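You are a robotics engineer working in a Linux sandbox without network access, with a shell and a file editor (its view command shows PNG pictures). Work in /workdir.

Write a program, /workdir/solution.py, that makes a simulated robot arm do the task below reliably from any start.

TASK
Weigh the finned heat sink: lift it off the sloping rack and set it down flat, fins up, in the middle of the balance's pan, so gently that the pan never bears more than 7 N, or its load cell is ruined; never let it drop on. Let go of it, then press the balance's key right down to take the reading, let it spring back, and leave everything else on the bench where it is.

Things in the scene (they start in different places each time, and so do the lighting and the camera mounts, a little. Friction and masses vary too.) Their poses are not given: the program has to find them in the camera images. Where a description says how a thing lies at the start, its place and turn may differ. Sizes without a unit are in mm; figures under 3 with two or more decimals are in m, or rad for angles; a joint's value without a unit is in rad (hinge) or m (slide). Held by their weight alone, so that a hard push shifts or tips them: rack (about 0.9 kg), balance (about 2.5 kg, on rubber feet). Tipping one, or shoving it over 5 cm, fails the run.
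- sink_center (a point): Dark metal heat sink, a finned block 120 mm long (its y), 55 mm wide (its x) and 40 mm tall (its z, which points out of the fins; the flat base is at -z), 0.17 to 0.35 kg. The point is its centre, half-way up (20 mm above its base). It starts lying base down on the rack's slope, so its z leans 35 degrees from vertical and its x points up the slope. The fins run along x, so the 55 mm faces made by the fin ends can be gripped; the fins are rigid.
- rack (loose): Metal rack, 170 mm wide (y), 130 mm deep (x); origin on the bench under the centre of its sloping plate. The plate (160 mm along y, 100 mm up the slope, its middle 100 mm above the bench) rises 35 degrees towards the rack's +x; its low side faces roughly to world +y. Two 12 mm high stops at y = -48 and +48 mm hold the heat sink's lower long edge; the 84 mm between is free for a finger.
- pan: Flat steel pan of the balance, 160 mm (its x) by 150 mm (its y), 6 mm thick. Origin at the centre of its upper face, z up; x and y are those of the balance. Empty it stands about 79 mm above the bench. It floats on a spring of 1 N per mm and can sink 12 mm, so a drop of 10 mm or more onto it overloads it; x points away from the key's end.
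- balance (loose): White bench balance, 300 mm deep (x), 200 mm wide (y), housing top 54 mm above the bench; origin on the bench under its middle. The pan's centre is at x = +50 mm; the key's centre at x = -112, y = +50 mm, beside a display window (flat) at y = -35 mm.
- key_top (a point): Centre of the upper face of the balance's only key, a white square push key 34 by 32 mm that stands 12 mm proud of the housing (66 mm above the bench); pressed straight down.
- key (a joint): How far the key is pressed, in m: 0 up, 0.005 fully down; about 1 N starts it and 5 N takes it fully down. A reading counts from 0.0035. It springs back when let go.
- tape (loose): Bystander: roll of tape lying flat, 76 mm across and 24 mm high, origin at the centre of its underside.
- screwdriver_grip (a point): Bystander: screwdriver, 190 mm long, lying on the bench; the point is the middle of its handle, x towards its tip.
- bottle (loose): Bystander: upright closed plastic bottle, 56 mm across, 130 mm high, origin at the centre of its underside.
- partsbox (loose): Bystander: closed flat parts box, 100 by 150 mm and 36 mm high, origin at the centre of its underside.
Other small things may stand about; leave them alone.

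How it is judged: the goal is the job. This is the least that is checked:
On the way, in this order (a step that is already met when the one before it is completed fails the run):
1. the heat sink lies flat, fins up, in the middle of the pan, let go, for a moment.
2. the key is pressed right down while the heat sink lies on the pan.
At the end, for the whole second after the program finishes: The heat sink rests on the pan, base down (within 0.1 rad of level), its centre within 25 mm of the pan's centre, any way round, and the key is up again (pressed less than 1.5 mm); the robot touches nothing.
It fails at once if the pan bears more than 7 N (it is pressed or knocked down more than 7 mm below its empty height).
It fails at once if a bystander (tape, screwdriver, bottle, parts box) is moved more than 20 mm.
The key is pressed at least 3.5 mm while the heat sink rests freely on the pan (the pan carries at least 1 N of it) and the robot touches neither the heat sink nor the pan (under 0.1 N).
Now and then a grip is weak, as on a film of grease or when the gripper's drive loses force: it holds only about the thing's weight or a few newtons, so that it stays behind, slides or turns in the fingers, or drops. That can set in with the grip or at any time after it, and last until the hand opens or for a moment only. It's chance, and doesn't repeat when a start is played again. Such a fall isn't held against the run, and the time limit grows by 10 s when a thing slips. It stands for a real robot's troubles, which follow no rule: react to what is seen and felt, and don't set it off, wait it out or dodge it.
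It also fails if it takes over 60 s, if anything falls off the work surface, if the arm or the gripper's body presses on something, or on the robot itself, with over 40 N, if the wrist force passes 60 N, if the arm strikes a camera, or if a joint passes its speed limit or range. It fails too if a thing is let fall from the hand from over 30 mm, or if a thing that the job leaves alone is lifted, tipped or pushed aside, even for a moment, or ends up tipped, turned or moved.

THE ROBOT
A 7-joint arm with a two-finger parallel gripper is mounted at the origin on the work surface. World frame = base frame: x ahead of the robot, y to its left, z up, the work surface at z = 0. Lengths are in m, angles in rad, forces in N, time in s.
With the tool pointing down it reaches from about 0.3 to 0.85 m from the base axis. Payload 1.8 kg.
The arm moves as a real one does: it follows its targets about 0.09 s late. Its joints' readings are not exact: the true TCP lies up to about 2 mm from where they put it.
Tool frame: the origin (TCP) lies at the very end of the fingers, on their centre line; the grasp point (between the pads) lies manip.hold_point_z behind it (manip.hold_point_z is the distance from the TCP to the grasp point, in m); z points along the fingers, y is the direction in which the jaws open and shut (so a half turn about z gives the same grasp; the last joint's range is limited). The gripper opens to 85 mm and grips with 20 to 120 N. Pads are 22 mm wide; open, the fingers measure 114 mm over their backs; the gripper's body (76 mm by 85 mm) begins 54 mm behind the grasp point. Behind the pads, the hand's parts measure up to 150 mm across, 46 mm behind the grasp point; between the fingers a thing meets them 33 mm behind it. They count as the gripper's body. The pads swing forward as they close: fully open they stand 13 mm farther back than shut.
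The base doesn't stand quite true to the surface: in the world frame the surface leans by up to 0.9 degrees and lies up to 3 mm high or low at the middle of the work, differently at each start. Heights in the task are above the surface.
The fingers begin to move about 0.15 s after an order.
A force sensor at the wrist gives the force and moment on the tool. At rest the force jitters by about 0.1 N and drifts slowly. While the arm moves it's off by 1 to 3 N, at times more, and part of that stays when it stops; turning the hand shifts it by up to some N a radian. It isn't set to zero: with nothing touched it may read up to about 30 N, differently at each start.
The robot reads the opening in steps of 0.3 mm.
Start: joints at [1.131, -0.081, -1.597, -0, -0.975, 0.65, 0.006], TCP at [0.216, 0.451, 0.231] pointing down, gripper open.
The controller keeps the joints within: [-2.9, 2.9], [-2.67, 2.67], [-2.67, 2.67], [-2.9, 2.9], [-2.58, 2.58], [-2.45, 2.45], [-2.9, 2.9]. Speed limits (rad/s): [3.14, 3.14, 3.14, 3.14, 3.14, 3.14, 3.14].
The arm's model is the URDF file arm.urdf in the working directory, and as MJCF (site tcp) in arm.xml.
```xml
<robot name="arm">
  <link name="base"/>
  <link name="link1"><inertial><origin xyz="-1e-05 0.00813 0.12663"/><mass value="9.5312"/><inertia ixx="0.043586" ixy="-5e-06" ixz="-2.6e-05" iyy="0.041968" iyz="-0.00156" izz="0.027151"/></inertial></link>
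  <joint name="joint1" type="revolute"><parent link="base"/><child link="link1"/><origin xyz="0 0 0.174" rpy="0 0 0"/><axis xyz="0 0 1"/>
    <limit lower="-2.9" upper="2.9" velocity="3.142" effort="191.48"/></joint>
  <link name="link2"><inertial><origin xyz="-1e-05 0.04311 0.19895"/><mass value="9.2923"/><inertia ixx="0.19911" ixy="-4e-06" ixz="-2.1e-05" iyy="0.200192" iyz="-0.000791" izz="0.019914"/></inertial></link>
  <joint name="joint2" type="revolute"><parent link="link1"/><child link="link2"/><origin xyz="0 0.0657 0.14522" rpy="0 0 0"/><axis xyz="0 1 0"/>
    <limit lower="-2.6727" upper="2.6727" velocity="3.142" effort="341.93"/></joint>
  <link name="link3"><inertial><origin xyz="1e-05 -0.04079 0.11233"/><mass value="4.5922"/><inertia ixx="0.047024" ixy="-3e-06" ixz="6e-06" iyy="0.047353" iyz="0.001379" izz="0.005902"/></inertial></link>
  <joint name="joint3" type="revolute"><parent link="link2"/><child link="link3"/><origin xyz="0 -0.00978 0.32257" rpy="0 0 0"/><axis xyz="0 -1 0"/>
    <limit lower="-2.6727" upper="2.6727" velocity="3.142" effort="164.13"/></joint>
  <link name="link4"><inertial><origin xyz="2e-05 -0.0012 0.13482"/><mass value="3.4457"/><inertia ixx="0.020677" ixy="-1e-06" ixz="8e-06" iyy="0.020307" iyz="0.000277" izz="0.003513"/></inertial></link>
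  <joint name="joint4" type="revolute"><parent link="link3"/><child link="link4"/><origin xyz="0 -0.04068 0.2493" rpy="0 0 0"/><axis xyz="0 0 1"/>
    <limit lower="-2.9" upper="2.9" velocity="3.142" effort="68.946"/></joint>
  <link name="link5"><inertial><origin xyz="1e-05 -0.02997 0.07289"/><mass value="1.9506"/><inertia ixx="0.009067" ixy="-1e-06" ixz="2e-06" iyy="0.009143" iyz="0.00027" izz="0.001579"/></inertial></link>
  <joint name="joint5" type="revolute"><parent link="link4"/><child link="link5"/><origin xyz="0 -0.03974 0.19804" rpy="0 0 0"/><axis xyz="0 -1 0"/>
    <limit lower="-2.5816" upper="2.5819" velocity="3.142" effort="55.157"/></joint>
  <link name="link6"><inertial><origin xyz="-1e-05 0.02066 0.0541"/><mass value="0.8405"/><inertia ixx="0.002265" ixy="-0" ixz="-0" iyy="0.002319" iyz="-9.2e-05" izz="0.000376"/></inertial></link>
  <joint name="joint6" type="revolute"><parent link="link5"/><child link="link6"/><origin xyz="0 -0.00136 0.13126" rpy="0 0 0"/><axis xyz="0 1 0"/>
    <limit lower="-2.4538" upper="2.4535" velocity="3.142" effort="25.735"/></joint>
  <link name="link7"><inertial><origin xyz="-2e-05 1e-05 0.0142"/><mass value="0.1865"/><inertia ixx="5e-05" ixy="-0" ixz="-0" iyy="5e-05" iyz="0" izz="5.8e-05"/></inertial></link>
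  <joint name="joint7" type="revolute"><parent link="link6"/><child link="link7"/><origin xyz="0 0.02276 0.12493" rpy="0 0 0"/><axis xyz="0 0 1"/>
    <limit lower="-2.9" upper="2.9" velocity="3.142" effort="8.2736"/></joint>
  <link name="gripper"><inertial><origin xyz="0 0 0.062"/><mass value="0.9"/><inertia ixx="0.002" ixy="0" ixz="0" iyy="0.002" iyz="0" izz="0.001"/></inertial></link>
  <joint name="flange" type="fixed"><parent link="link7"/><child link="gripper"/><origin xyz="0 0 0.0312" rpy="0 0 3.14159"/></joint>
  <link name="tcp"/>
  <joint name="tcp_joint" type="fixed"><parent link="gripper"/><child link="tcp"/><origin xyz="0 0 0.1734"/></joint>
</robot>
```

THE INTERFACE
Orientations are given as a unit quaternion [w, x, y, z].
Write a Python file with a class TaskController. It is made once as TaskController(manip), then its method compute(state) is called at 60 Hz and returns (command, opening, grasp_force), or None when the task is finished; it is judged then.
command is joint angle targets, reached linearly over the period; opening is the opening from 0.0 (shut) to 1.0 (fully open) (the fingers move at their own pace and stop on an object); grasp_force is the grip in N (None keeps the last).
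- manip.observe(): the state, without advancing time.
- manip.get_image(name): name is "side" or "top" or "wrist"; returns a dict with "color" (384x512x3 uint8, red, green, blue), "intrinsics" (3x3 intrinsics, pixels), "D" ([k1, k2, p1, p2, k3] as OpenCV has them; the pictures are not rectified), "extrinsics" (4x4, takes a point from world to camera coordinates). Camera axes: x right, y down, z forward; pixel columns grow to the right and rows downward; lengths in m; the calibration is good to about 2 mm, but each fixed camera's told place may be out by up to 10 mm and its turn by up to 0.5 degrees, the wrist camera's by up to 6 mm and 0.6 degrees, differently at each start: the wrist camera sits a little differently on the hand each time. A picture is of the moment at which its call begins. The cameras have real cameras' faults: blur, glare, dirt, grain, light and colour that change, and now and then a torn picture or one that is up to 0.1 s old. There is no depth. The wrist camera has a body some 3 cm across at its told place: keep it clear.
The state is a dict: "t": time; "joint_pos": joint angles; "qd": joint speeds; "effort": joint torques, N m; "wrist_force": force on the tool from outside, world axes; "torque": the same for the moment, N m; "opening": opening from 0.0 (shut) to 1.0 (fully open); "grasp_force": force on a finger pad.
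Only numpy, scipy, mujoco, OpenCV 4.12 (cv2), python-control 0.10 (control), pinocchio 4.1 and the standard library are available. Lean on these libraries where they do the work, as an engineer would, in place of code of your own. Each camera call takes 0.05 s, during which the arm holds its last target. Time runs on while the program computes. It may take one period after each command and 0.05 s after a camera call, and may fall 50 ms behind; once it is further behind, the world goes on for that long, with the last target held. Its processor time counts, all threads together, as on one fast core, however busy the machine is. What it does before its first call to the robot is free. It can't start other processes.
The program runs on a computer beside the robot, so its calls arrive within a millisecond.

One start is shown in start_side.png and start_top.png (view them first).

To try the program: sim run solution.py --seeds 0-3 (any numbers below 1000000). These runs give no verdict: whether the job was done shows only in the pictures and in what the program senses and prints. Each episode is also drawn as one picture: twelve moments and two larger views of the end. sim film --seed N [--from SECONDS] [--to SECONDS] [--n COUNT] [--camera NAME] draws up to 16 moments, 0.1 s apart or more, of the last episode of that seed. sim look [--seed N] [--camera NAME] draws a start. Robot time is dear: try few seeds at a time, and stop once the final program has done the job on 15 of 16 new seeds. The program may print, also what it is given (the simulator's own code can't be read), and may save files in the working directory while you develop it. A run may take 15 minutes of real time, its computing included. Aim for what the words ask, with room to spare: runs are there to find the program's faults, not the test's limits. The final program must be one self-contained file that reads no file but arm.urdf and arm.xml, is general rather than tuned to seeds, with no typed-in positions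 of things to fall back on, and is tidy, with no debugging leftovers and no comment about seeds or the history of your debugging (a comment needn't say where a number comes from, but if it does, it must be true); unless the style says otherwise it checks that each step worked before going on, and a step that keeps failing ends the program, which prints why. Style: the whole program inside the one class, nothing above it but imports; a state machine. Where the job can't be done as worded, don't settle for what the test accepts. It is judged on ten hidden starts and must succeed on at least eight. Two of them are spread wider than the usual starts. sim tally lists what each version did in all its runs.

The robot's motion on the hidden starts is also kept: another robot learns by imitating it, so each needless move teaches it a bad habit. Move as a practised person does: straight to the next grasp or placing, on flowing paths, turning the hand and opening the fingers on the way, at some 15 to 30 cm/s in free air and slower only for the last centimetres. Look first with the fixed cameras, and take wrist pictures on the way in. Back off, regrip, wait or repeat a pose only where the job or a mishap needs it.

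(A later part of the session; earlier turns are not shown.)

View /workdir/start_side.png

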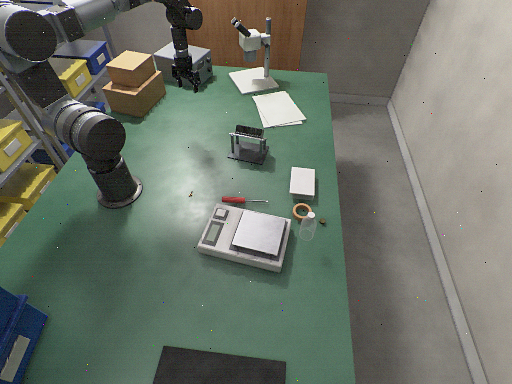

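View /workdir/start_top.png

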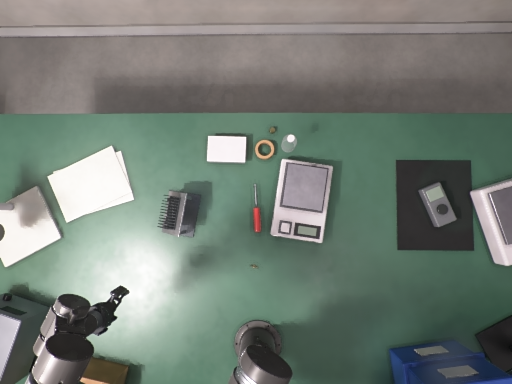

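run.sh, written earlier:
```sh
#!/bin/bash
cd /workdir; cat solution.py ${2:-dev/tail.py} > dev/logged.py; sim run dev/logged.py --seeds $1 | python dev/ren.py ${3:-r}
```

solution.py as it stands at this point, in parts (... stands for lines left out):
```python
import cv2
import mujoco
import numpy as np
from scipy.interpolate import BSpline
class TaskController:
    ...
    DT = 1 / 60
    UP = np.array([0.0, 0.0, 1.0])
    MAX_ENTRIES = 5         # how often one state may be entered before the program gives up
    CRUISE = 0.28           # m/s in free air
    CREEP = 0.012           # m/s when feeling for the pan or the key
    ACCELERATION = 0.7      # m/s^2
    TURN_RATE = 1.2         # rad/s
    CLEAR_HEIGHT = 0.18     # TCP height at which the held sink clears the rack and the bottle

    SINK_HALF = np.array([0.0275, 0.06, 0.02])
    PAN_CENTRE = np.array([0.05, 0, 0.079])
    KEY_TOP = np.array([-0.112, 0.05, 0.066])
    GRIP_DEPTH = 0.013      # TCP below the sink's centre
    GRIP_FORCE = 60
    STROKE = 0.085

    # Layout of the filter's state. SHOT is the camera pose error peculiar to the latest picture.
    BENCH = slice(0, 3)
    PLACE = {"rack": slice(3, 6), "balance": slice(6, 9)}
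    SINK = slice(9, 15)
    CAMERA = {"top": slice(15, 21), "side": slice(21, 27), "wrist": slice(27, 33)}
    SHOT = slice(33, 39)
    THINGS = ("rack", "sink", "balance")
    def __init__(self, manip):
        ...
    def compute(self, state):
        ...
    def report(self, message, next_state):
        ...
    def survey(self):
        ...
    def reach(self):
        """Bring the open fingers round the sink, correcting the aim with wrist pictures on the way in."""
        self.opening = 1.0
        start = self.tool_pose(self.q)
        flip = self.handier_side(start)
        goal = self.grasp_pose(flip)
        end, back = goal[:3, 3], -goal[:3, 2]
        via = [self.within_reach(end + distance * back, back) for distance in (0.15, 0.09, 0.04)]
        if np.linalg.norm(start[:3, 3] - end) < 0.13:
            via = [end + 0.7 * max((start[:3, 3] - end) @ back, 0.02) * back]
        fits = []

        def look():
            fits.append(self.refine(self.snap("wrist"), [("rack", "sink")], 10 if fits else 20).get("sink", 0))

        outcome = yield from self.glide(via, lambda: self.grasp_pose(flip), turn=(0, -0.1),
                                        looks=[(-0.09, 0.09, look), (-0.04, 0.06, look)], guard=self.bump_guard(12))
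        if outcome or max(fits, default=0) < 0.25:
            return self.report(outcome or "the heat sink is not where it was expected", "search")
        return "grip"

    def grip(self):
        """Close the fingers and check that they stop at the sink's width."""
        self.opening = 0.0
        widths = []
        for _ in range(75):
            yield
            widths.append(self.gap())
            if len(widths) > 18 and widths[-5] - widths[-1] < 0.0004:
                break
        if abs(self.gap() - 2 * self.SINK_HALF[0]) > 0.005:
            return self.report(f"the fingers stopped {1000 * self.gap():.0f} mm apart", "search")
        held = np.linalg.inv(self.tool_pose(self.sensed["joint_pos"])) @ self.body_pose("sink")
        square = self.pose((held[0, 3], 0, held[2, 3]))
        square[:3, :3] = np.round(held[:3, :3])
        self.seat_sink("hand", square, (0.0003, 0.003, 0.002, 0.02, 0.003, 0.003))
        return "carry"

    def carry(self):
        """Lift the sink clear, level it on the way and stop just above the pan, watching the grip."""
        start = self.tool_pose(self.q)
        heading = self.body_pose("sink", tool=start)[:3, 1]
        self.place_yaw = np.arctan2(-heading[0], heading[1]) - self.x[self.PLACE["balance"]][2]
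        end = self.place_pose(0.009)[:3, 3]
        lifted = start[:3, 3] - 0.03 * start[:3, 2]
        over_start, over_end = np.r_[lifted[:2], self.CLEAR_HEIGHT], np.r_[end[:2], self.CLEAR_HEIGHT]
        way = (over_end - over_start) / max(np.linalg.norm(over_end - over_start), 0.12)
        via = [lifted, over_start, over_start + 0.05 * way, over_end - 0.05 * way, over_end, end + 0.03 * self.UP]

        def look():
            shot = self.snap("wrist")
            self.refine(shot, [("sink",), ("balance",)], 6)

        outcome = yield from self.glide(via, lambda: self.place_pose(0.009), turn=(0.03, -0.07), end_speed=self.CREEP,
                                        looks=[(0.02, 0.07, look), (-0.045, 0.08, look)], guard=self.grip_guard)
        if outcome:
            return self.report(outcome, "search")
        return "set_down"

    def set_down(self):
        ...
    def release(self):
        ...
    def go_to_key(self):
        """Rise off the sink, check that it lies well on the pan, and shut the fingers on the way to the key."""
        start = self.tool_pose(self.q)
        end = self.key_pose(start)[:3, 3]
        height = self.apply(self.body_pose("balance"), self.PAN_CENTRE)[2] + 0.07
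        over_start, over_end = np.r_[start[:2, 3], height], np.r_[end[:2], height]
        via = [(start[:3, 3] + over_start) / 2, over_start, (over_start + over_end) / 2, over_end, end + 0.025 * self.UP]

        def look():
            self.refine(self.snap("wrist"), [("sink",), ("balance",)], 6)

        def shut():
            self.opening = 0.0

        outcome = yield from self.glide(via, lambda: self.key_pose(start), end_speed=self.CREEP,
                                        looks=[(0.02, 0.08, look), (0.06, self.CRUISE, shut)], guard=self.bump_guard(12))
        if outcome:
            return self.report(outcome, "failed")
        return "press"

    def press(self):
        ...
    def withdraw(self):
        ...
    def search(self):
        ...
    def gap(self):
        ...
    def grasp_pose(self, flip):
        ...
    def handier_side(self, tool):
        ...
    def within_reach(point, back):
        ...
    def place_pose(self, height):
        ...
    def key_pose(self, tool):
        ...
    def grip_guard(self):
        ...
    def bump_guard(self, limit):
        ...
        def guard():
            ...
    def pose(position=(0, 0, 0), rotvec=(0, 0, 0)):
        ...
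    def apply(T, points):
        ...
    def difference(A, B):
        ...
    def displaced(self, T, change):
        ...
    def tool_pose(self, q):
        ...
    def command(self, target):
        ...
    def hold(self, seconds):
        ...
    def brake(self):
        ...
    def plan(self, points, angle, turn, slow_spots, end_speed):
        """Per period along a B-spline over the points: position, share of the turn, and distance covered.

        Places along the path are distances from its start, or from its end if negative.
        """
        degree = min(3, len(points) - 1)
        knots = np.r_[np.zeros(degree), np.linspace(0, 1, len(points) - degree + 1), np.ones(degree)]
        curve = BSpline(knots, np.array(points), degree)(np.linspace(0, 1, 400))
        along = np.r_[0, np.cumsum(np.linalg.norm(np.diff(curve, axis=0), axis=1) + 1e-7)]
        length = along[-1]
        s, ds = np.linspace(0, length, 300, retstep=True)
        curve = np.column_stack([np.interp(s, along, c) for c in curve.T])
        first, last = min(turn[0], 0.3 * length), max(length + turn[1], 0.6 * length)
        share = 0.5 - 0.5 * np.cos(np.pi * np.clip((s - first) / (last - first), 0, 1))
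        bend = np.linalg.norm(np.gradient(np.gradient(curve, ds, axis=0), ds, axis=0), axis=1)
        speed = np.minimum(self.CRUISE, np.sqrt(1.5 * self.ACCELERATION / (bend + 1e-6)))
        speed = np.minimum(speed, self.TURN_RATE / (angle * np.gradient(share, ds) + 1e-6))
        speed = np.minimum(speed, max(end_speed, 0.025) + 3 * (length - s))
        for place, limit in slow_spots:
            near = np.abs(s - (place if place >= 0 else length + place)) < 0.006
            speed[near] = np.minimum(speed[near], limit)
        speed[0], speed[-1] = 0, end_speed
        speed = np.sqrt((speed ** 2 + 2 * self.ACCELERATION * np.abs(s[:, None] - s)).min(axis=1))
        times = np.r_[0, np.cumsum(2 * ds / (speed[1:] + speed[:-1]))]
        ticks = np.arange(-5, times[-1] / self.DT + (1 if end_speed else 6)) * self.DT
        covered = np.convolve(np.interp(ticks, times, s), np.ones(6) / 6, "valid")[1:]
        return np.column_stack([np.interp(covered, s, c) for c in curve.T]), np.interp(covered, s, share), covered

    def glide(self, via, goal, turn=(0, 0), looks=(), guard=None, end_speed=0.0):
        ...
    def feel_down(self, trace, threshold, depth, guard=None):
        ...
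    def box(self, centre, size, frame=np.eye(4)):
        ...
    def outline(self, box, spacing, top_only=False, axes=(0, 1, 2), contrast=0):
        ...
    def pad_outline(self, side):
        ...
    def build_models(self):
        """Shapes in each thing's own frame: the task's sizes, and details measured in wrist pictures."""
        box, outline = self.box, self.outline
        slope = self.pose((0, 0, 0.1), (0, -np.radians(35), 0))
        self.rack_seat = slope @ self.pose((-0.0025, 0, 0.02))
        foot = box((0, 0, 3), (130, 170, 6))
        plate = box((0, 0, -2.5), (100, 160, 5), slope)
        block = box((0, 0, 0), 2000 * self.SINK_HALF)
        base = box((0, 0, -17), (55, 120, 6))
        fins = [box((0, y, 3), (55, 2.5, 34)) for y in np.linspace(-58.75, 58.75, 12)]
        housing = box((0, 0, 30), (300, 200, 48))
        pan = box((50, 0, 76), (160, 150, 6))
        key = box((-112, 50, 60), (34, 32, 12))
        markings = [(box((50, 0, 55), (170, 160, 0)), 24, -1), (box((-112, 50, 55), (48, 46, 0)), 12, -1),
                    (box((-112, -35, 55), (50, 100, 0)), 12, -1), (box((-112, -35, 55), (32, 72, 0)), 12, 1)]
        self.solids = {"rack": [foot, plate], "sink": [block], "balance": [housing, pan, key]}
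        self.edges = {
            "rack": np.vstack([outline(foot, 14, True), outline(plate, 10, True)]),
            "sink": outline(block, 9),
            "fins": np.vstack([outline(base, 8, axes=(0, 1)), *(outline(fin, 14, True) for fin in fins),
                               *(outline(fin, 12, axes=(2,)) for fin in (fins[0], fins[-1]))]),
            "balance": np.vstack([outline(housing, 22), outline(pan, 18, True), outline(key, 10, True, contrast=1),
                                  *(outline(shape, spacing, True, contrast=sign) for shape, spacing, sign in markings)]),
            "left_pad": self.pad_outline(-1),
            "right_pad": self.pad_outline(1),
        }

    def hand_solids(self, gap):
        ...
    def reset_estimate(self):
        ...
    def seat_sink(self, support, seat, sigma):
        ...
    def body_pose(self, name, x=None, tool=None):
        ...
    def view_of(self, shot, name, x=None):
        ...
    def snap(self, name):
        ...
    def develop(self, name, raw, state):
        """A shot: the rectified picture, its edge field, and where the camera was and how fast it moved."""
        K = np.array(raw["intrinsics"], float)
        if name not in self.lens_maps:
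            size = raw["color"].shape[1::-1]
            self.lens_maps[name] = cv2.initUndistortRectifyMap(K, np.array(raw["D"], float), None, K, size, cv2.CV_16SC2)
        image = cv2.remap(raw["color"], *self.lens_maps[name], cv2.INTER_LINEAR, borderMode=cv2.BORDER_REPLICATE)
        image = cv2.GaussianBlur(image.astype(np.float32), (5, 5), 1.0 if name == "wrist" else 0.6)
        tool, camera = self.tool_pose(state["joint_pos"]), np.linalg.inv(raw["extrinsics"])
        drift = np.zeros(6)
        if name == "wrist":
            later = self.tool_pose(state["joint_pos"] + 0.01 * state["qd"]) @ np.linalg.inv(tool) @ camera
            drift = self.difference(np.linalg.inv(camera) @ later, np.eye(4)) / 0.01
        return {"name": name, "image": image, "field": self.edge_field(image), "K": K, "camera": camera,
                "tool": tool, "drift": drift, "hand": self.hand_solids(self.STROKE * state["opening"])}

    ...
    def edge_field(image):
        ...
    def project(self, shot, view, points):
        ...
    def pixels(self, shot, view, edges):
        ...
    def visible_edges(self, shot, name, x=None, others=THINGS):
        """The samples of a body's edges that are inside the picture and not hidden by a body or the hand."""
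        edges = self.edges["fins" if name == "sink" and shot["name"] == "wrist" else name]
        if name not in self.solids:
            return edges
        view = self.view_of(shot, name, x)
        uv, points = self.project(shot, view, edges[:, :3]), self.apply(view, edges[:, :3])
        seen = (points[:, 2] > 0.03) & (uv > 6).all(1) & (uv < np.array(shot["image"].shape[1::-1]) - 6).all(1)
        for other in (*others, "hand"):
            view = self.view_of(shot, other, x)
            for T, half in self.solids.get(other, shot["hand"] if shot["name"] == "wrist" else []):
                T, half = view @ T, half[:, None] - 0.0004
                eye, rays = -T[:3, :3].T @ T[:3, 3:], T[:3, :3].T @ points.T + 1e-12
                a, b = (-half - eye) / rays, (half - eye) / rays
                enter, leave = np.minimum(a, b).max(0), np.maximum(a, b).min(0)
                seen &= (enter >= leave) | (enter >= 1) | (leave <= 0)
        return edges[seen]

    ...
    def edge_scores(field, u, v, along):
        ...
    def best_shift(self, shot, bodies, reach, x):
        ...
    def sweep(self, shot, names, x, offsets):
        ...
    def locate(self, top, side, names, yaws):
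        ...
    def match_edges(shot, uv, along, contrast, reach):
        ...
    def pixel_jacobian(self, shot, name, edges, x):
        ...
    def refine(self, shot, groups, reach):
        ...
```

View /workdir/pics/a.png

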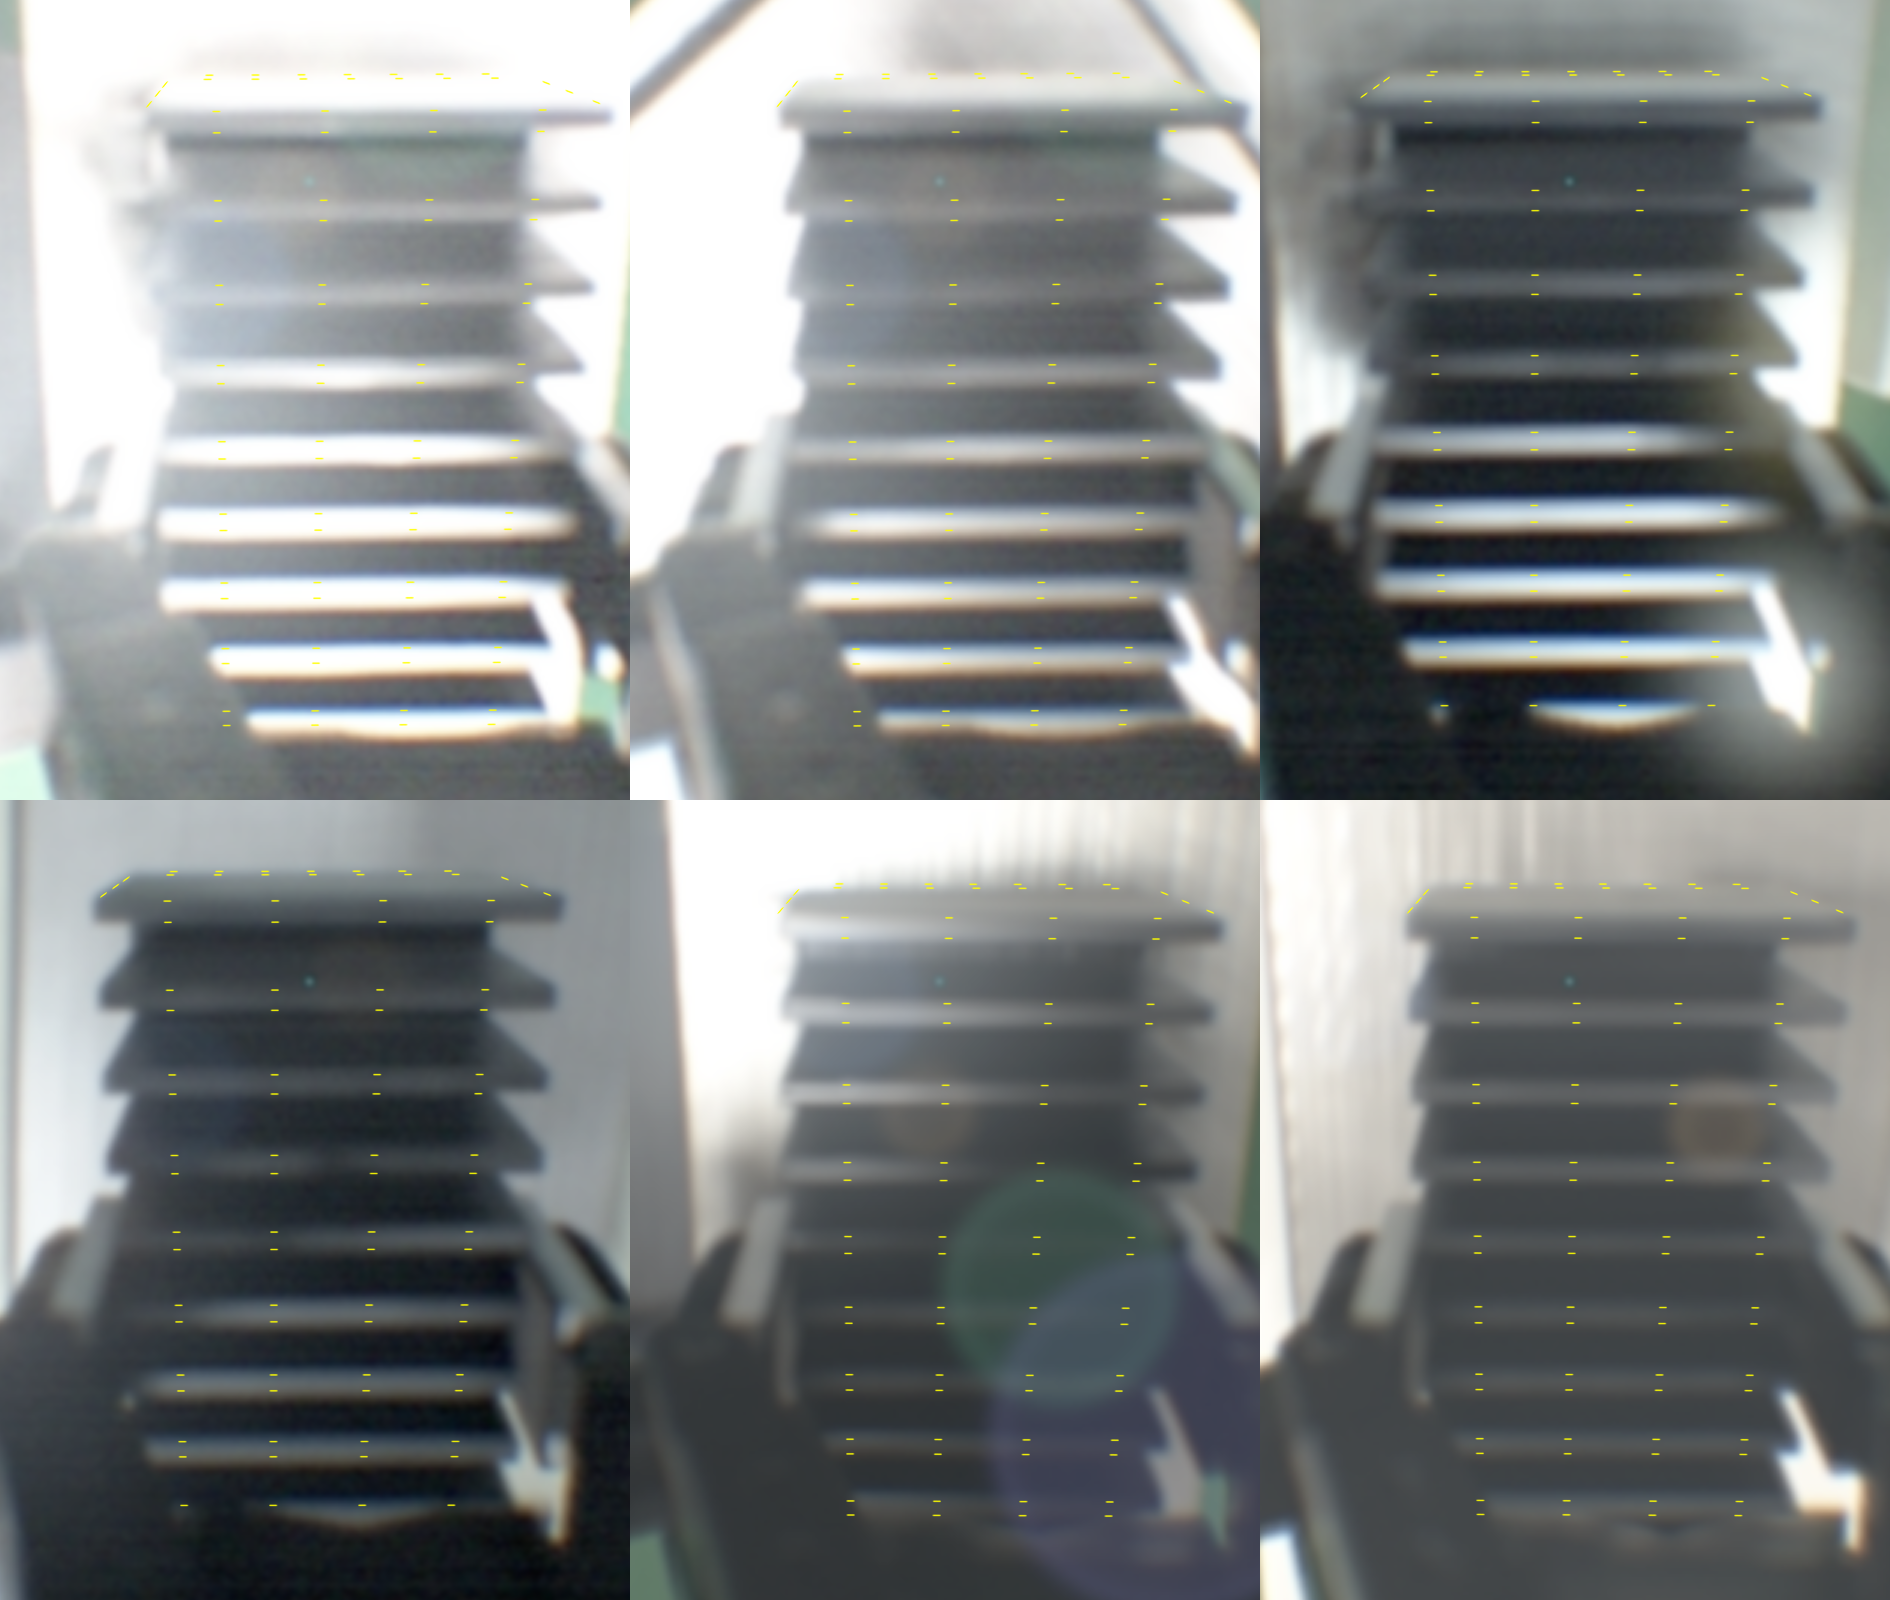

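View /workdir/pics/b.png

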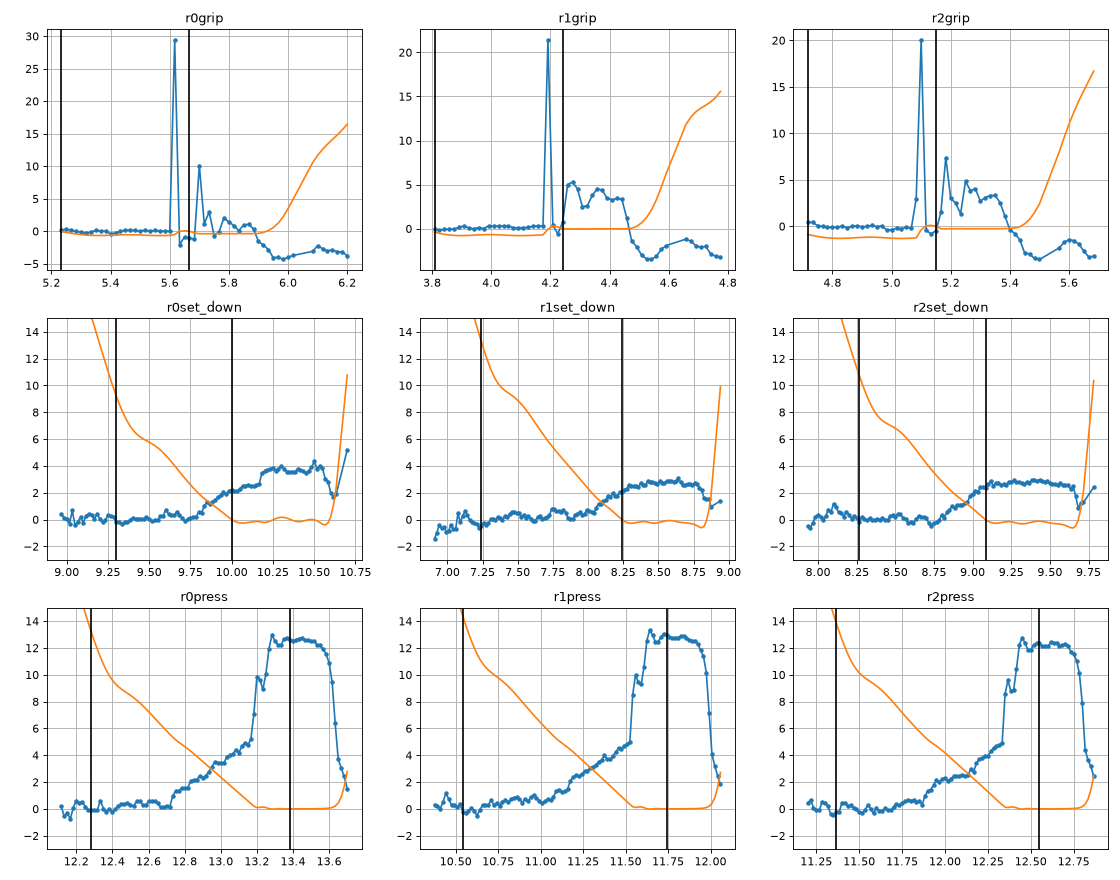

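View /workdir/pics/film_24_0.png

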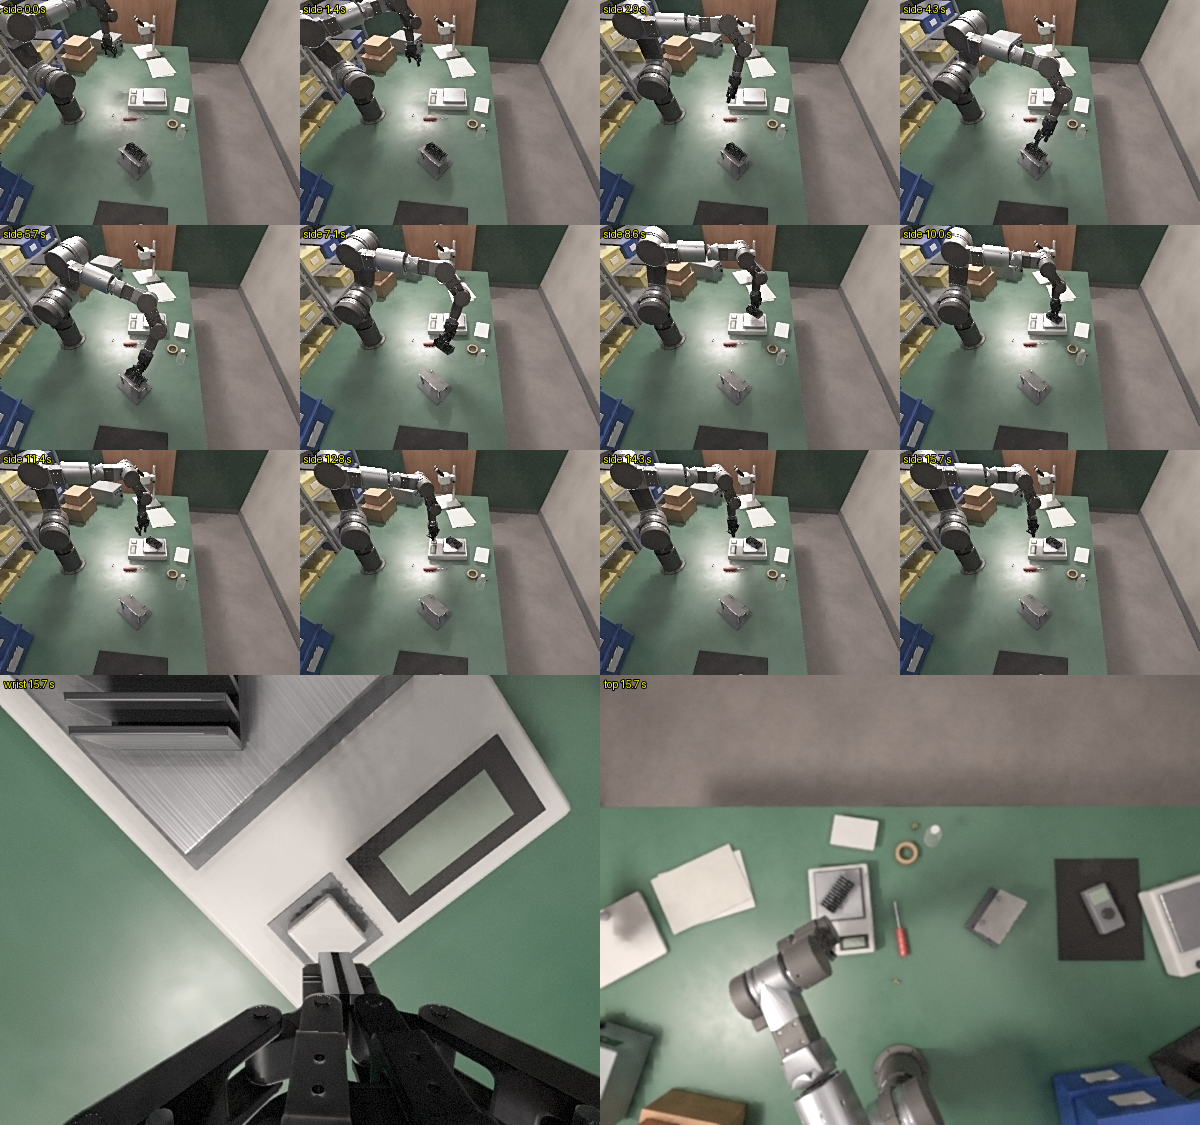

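```bash
cd /workdir; python - <<'E'
s=open('solution.py').read()
def rep(a,b):
    global s
    assert s.count(a)==1,(s.count(a),a); s=s.replace(a,b)
rep("GRIP_FORCE = 60","GRIP_FORCE = 45")
rep("""        self.opening = 0.0
        widths = []
        for _ in range(75):
            yield
            widths.append(self.gap())
            if len(widths) > 18 and widths[-5] - widths[-1] < 0.0004:
                break
""","""        self.opening = 0.064 / self.STROKE
        widths = []
        for _ in range(90):
            touching = self.gap() < 0.0555
            self.opening = max(0.0, self.opening - (0.14 if touching else 0.035) * self.DT / self.STROKE)
            yield
            widths.append(self.gap())
            if len(widths) > 20 and widths[-5] - widths[-1] < 0.0002 and self.sensed["grasp_force"] > 1:
                break
        self.opening = 0.0
""")
rep("looks=[(-0.09, 0.09, look), (-0.04, 0.06, look)]","looks=[(-0.075, 0.11, look), (-0.04, 0.09, look)]")
rep("looks=[(0.02, 0.07, look), (-0.045, 0.08, look)]","looks=[(0.02, 0.1, look), (-0.055, 0.1, look), (-0.015, 0.1, look)]")
rep("looks=[(0.02, 0.08, look),","looks=[(0.02, 0.1, look),")
rep("""            near = np.abs(s - (place if place >= 0 else length + place)) < 0.006
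""","""            near = s < place if place >= 0 else s > length + place - 0.015
""")
rep('"sink": [block], "balance"','"sink": [block], "fins": [base, box((0, 0, 0), (30, 120, 40))],\n                       "balance"')
rep('''        edges = self.edges["fins" if name == "sink" and shot["name"] == "wrist" else name]
''','''        shape = "fins" if name == "sink" and shot["name"] == "wrist" else name
        edges = self.edges[shape]
''')
rep('''            for T, half in self.solids.get(other, shot["hand"] if shot["name"] == "wrist" else []):''','''            for T, half in shot["hand"] if other == "hand" else self.solids[shape if other == name else other]:''')
rep('''"hand": self.hand_solids(self.STROKE * state["opening"])}''','''"hand": hand}''')
rep('''        drift = np.zeros(6)
        if name == "wrist":
''','''        drift, hand = np.zeros(6), []
        if name == "wrist":
            hand = self.hand_solids(self.STROKE * state["opening"])
''')
open('solution.py','w').write(s)
E
dev/run.sh 3-10 | grep -v drawn; python dev/show.py r3 r4 r5 r6 r7 r8 r9 r10 | grep -v reach
```

View /workdir/pics/b.png

```text
seed 3: ran (14.82 s, 0.84 s of it while the program computed)
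  peaks (forces smoothed over 0.04 s; joint_speed as a share of its limit): {'wrist_N': 13.53, 'joint_speed': 0.31}
  printed:
      [0.02 reach]  [4.26 grip]  [4.79 carry]  [7.72 set_down]  [8.86 release]  [9.16 go_to_key]  [11.07 press]  [12.56 withdraw]13.5 s: the reading is taken -> done
seed 4: ran (15.02 s, 0.69 s of it while the program computed)
  peaks (forces smoothed over 0.04 s; joint_speed as a share of its limit): {'wrist_N': 12.83, 'joint_speed': 0.19}
  printed:
      [0.02 reach]  [4.94 grip]  [5.47 carry]  [8.72 set_down]  [9.43 release]  [9.72 go_to_key]  [11.62 press]  [12.76 withdraw]13.7 s: the reading is taken -> done
seed 5: ran (15.04 s, 0.33 s of it while the program computed)
  peaks (forces smoothed over 0.04 s; joint_speed as a share of its limit): {'wrist_N': 13.02, 'joint_speed': 0.31}
  printed:
      [0.02 reach]  [3.84 grip]  [4.38 carry]  [8.09 set_down]  [9.19 release]  [9.49 go_to_key]  [11.41 press]  [12.78 withdraw]13.7 s: the reading is taken -> done
seed 6: ran (9.72 s, 0.84 s of it while the program computed)
  peaks (forces smoothed over 0.04 s; joint_speed as a share of its limit): {'wrist_N': 8.06, 'joint_speed': 0.16}
  printed:
      [0.02 reach]  [5.21 grip]  [5.74 carry]6.4 s: the heat sink has slipped out -> search
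      [6.44 search]
seed 7: ran (15.31 s, 0.21 s of it while the program computed)
  peaks (forces smoothed over 0.04 s; joint_speed as a share of its limit): {'wrist_N': 12.27, 'joint_speed': 0.28}
  printed:
      [0.02 reach]  [4.17 grip]  [4.71 carry]  [8.28 set_down]  [9.44 release]  [9.74 go_to_key]  [11.66 press]  [13.04 withdraw]14.0 s: the reading is taken -> done
seed 8: ran (15.56 s, 0.21 s of it while the program computed)
  peaks (forces smoothed over 0.04 s; joint_speed as a share of its limit): {'wrist_N': 13.08, 'joint_speed': 0.18}
  printed:
      [0.02 reach]  [4.72 grip]  [5.26 carry]  [8.96 set_down]  [9.91 release]  [10.21 go_to_key]  [12.12 press]  [13.29 withdraw]14.3 s: the reading is taken -> done
seed 9: ran (14.18 s, 0.23 s of it while the program computed)
  peaks (forces smoothed over 0.04 s; joint_speed as a share of its limit): {'wrist_N': 13.91, 'joint_speed': 0.3}
  printed:
      [0.02 reach]  [3.42 grip]  [3.95 carry]  [7.67 set_down]  [8.57 release]  [8.87 go_to_key]  [10.78 press]  [11.92 withdraw]12.9 s: the reading is taken -> done
seed 10: ran (8.91 s, 0.24 s of it while the program computed)
  peaks (forces smoothed over 0.04 s; joint_speed as a share of its limit): {'wrist_N': 2.71, 'joint_speed': 0.2}
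  printed:
      [0.02 reach]  [4.38 grip]  [4.91 carry]5.6 s: the heat sink has slipped out -> search
      [5.62 search]
8 run
r3 carry 5.1 {'sink': 0.52, 'balance': 0.65} 16ms dsink [ 0.4 -1.3 -1.7  0.5  1.8 -1.3] dbal [-1.   0.2 -1. ] off [-0.   0.7 -2.  -2.3  0.1  0.1]
r3 carry 6.9 {'sink': 0.42, 'balance': 0.5} 12ms dsink [ 0.  -0.  -0.  -0.9 -3.9  0.1] dbal [-0.6 -1.6 -0.6] off [-0.   0.7 -2.   1.7  0.1  0.1]
r3 carry 7.3 {'sink': 0.4, 'balance': 0.66} 16ms dsink [-0.  -0.   0.  -0.1 -0.8  0.1] dbal [-0.2 -0.7 -0.2] off [-0.   0.7 -2.   2.5  0.2  0.2]
r3 go_to_key 9.5 {'sink': 0.38, 'balance': 0.44} 20ms dsink [ 0.1  3.5  0.4  1.9 -1.6  5.2] dbal [-0.   0.3 -0.1] off [-3.2 -0.6  0.5  0.9  1.3  5.6]
r4 carry 5.8 {'sink': 0.41} 8ms dsink [ -1.    0.1  -0.4  10.1  27.9 -21.2] dbal [ 0.2  0.  -0.1] off [  0.   -1.   -0.5 -36.5  -0.1  -0.1]
r4 carry 7.9 {'sink': 0.44, 'balance': 0.67} 16ms dsink [ 0.2 -0.1  0.2  0.8  1.8  0.2] dbal [-0.8 -1.2 -0.8] off [  0.   -0.8  -0.3 -38.4   0.    0.1]
r4 carry 8.3 {'sink': 0.48, 'balance': 0.63} 16ms dsink [ 0.1 -0.   0.2  1.5  3.9  0.1] dbal [-0.1 -0.5  0.2] off [  0.   -0.7  -0.1 -42.6   0.1   0.3]
r4 go_to_key 10.0 {'sink': 0.43, 'balance': 0.7} 20ms dsink [ 2.3 -1.5 -0.5 -2.2 -5.8 -1.2] dbal [-0.1  0.1 -0.4] off [ 0.6  2.9 -0.2  5.4  0.1 -0.8]
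r5 carry 4.7 {'sink': 0.55} 12ms dsink [ -0.9   0.   -0.6  12.9  17.2 -14.9] dbal [ 0.1 -0.1  0.1] off [  0.   -0.7  -0.8 -26.2  -0.    0.2]
r5 carry 7.2 {'sink': 0.36, 'balance': 0.74} 16ms dsink [ 0.  -0.   0.1 -0.9 -1.2  0.1] dbal [ 0.8 -2.3 -0.1] off [  0.   -0.6  -0.7 -24.7   0.    0.3]
r5 carry 7.7 {'sink': 0.32, 'balance': 0.74} 16ms dsink [-0.   0.   0.1  1.1  1.3  0.1] dbal [ 0.9 -0.2 -0.8] off [  0.   -0.7  -0.7 -26.3   0.1   0.5]
r5 go_to_key 9.8 {'sink': 0.31, 'balance': 0.57} 20ms dsink [ 1.4 -1.6  1.9 -0.3 -2.3  3.2] dbal [ 0.1  0.3 -0.4] off [0.6 2.1 2.4 2.7 0.4 3.6]
r6 carry 6.0 {'sink': 0.37} 8ms dsink [ 1.2 -0.3 -0.2  0.   0.3 -0.2] dbal [-0.  0. -0.] off [ 0.   1.2 -0.2 -0.3  0.   0. ]
r7 carry 5.0 {'sink': 0.41} 12ms dsink [ 0.2 -0.2  0.1  2.1  1.4 -1.4] dbal [-0. -0.  0.] off [-0.   0.3  0.1 -2.8  0.   0.3]
r7 carry 7.4 {'sink': 0.41, 'balance': 0.74} 20ms dsink [ 0.1 -0.1  0.3 -2.6 -1.8  0.1] dbal [-3.7 -1.9 -1.5] off [-0.   0.4  0.3  0.3  0.   0.4]
r7 carry 7.9 {'sink': 0.38, 'balance': 0.63} 16ms dsink [ 0.  -0.   0.1 -0.7 -0.5  0.1] dbal [-0.6 -0.   0.4] off [-0.   0.5  0.4  1.2  0.1  0.5]
r7 go_to_key 10.0 {'sink': 0.29, 'balance': 0.73} 20ms dsink [ 0.7  1.  -1.7  5.7  1.8  1.7] dbal [-0.  -0.1 -1.4] off [-1.2 -0.8 -0.4 -3.2  1.2  1.4]
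r8 carry 5.6 {'sink': 0.44} 10ms dsink [ 1.2  0.8  1.6 -0.4 -1.2  1. ] dbal [-0.1 -0.  -0.1] off [0.  0.9 2.  1.6 0.  0.1]
r8 carry 8.1 {'sink': 0.42, 'balance': 0.74} 16ms dsink [ 0.2 -0.1  0.  -1.6 -4.5  0.1] dbal [-1.  -1.  -0.9] off [ 0.   1.1  2.   6.3 -0.1  0.2]
r8 carry 8.6 {'sink': 0.37, 'balance': 0.64} 16ms dsink [ 0.1 -0.   0.1 -0.6 -1.5  0.1] dbal [ 0.2  0.2 -0.3] off [ 0.   1.1  2.   8.  -0.1  0.2]
r8 go_to_key 10.5 {'sink': 0.28, 'balance': 0.63} 21ms dsink [ 0.2 -0.2  0.7 -1.7 -1.6  2.6] dbal [-0.1  0.  -0.6] off [ 0.3  0.3  1.4  2.4 -0.   2.8]
r9 carry 4.2 {'sink': 0.49, 'balance': 0.42} 12ms dsink [-0.5 -0.5 -0.7 -0.1  3.1 -2.4] dbal [ 0.1 -1.1  0.5] off [ 0.  -0.5 -0.9 -3.9 -0.1 -0.2]
r9 carry 6.8 {'sink': 0.37, 'balance': 0.77} 16ms dsink [ 0.1  0.  -0.1  0.1 -4.3  0.2] dbal [-0.  -2.8  0.6] off [-0.  -0.4 -1.   0.4 -0.1 -0. ]
r9 carry 7.3 {'sink': 0.35, 'balance': 0.68} 14ms dsink [ 0.  -0.   0.  -0.  -0.2 -0. ] dbal [ 0.2 -0.5 -0.3] off [-0.  -0.4 -0.9  0.7 -0.1 -0.1]
r9 go_to_key 9.2 {'sink': 0.3, 'balance': 0.71} 20ms dsink [ 0.   3.2  0.   1.  -3.1 -0.2] dbal [-0.3 -0.3 -0.4] off [-3.6  0.3  0.5  3.6  0.8  0.3]
r10 carry 5.2 {'sink': 0.52} 12ms dsink [ 0.7 -0.7 -0.5 -0.7 -1.7  1.4] dbal [0. 0. 0.] off [ 0.   0.9 -0.6  2.3 -0.1  0.1]
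```

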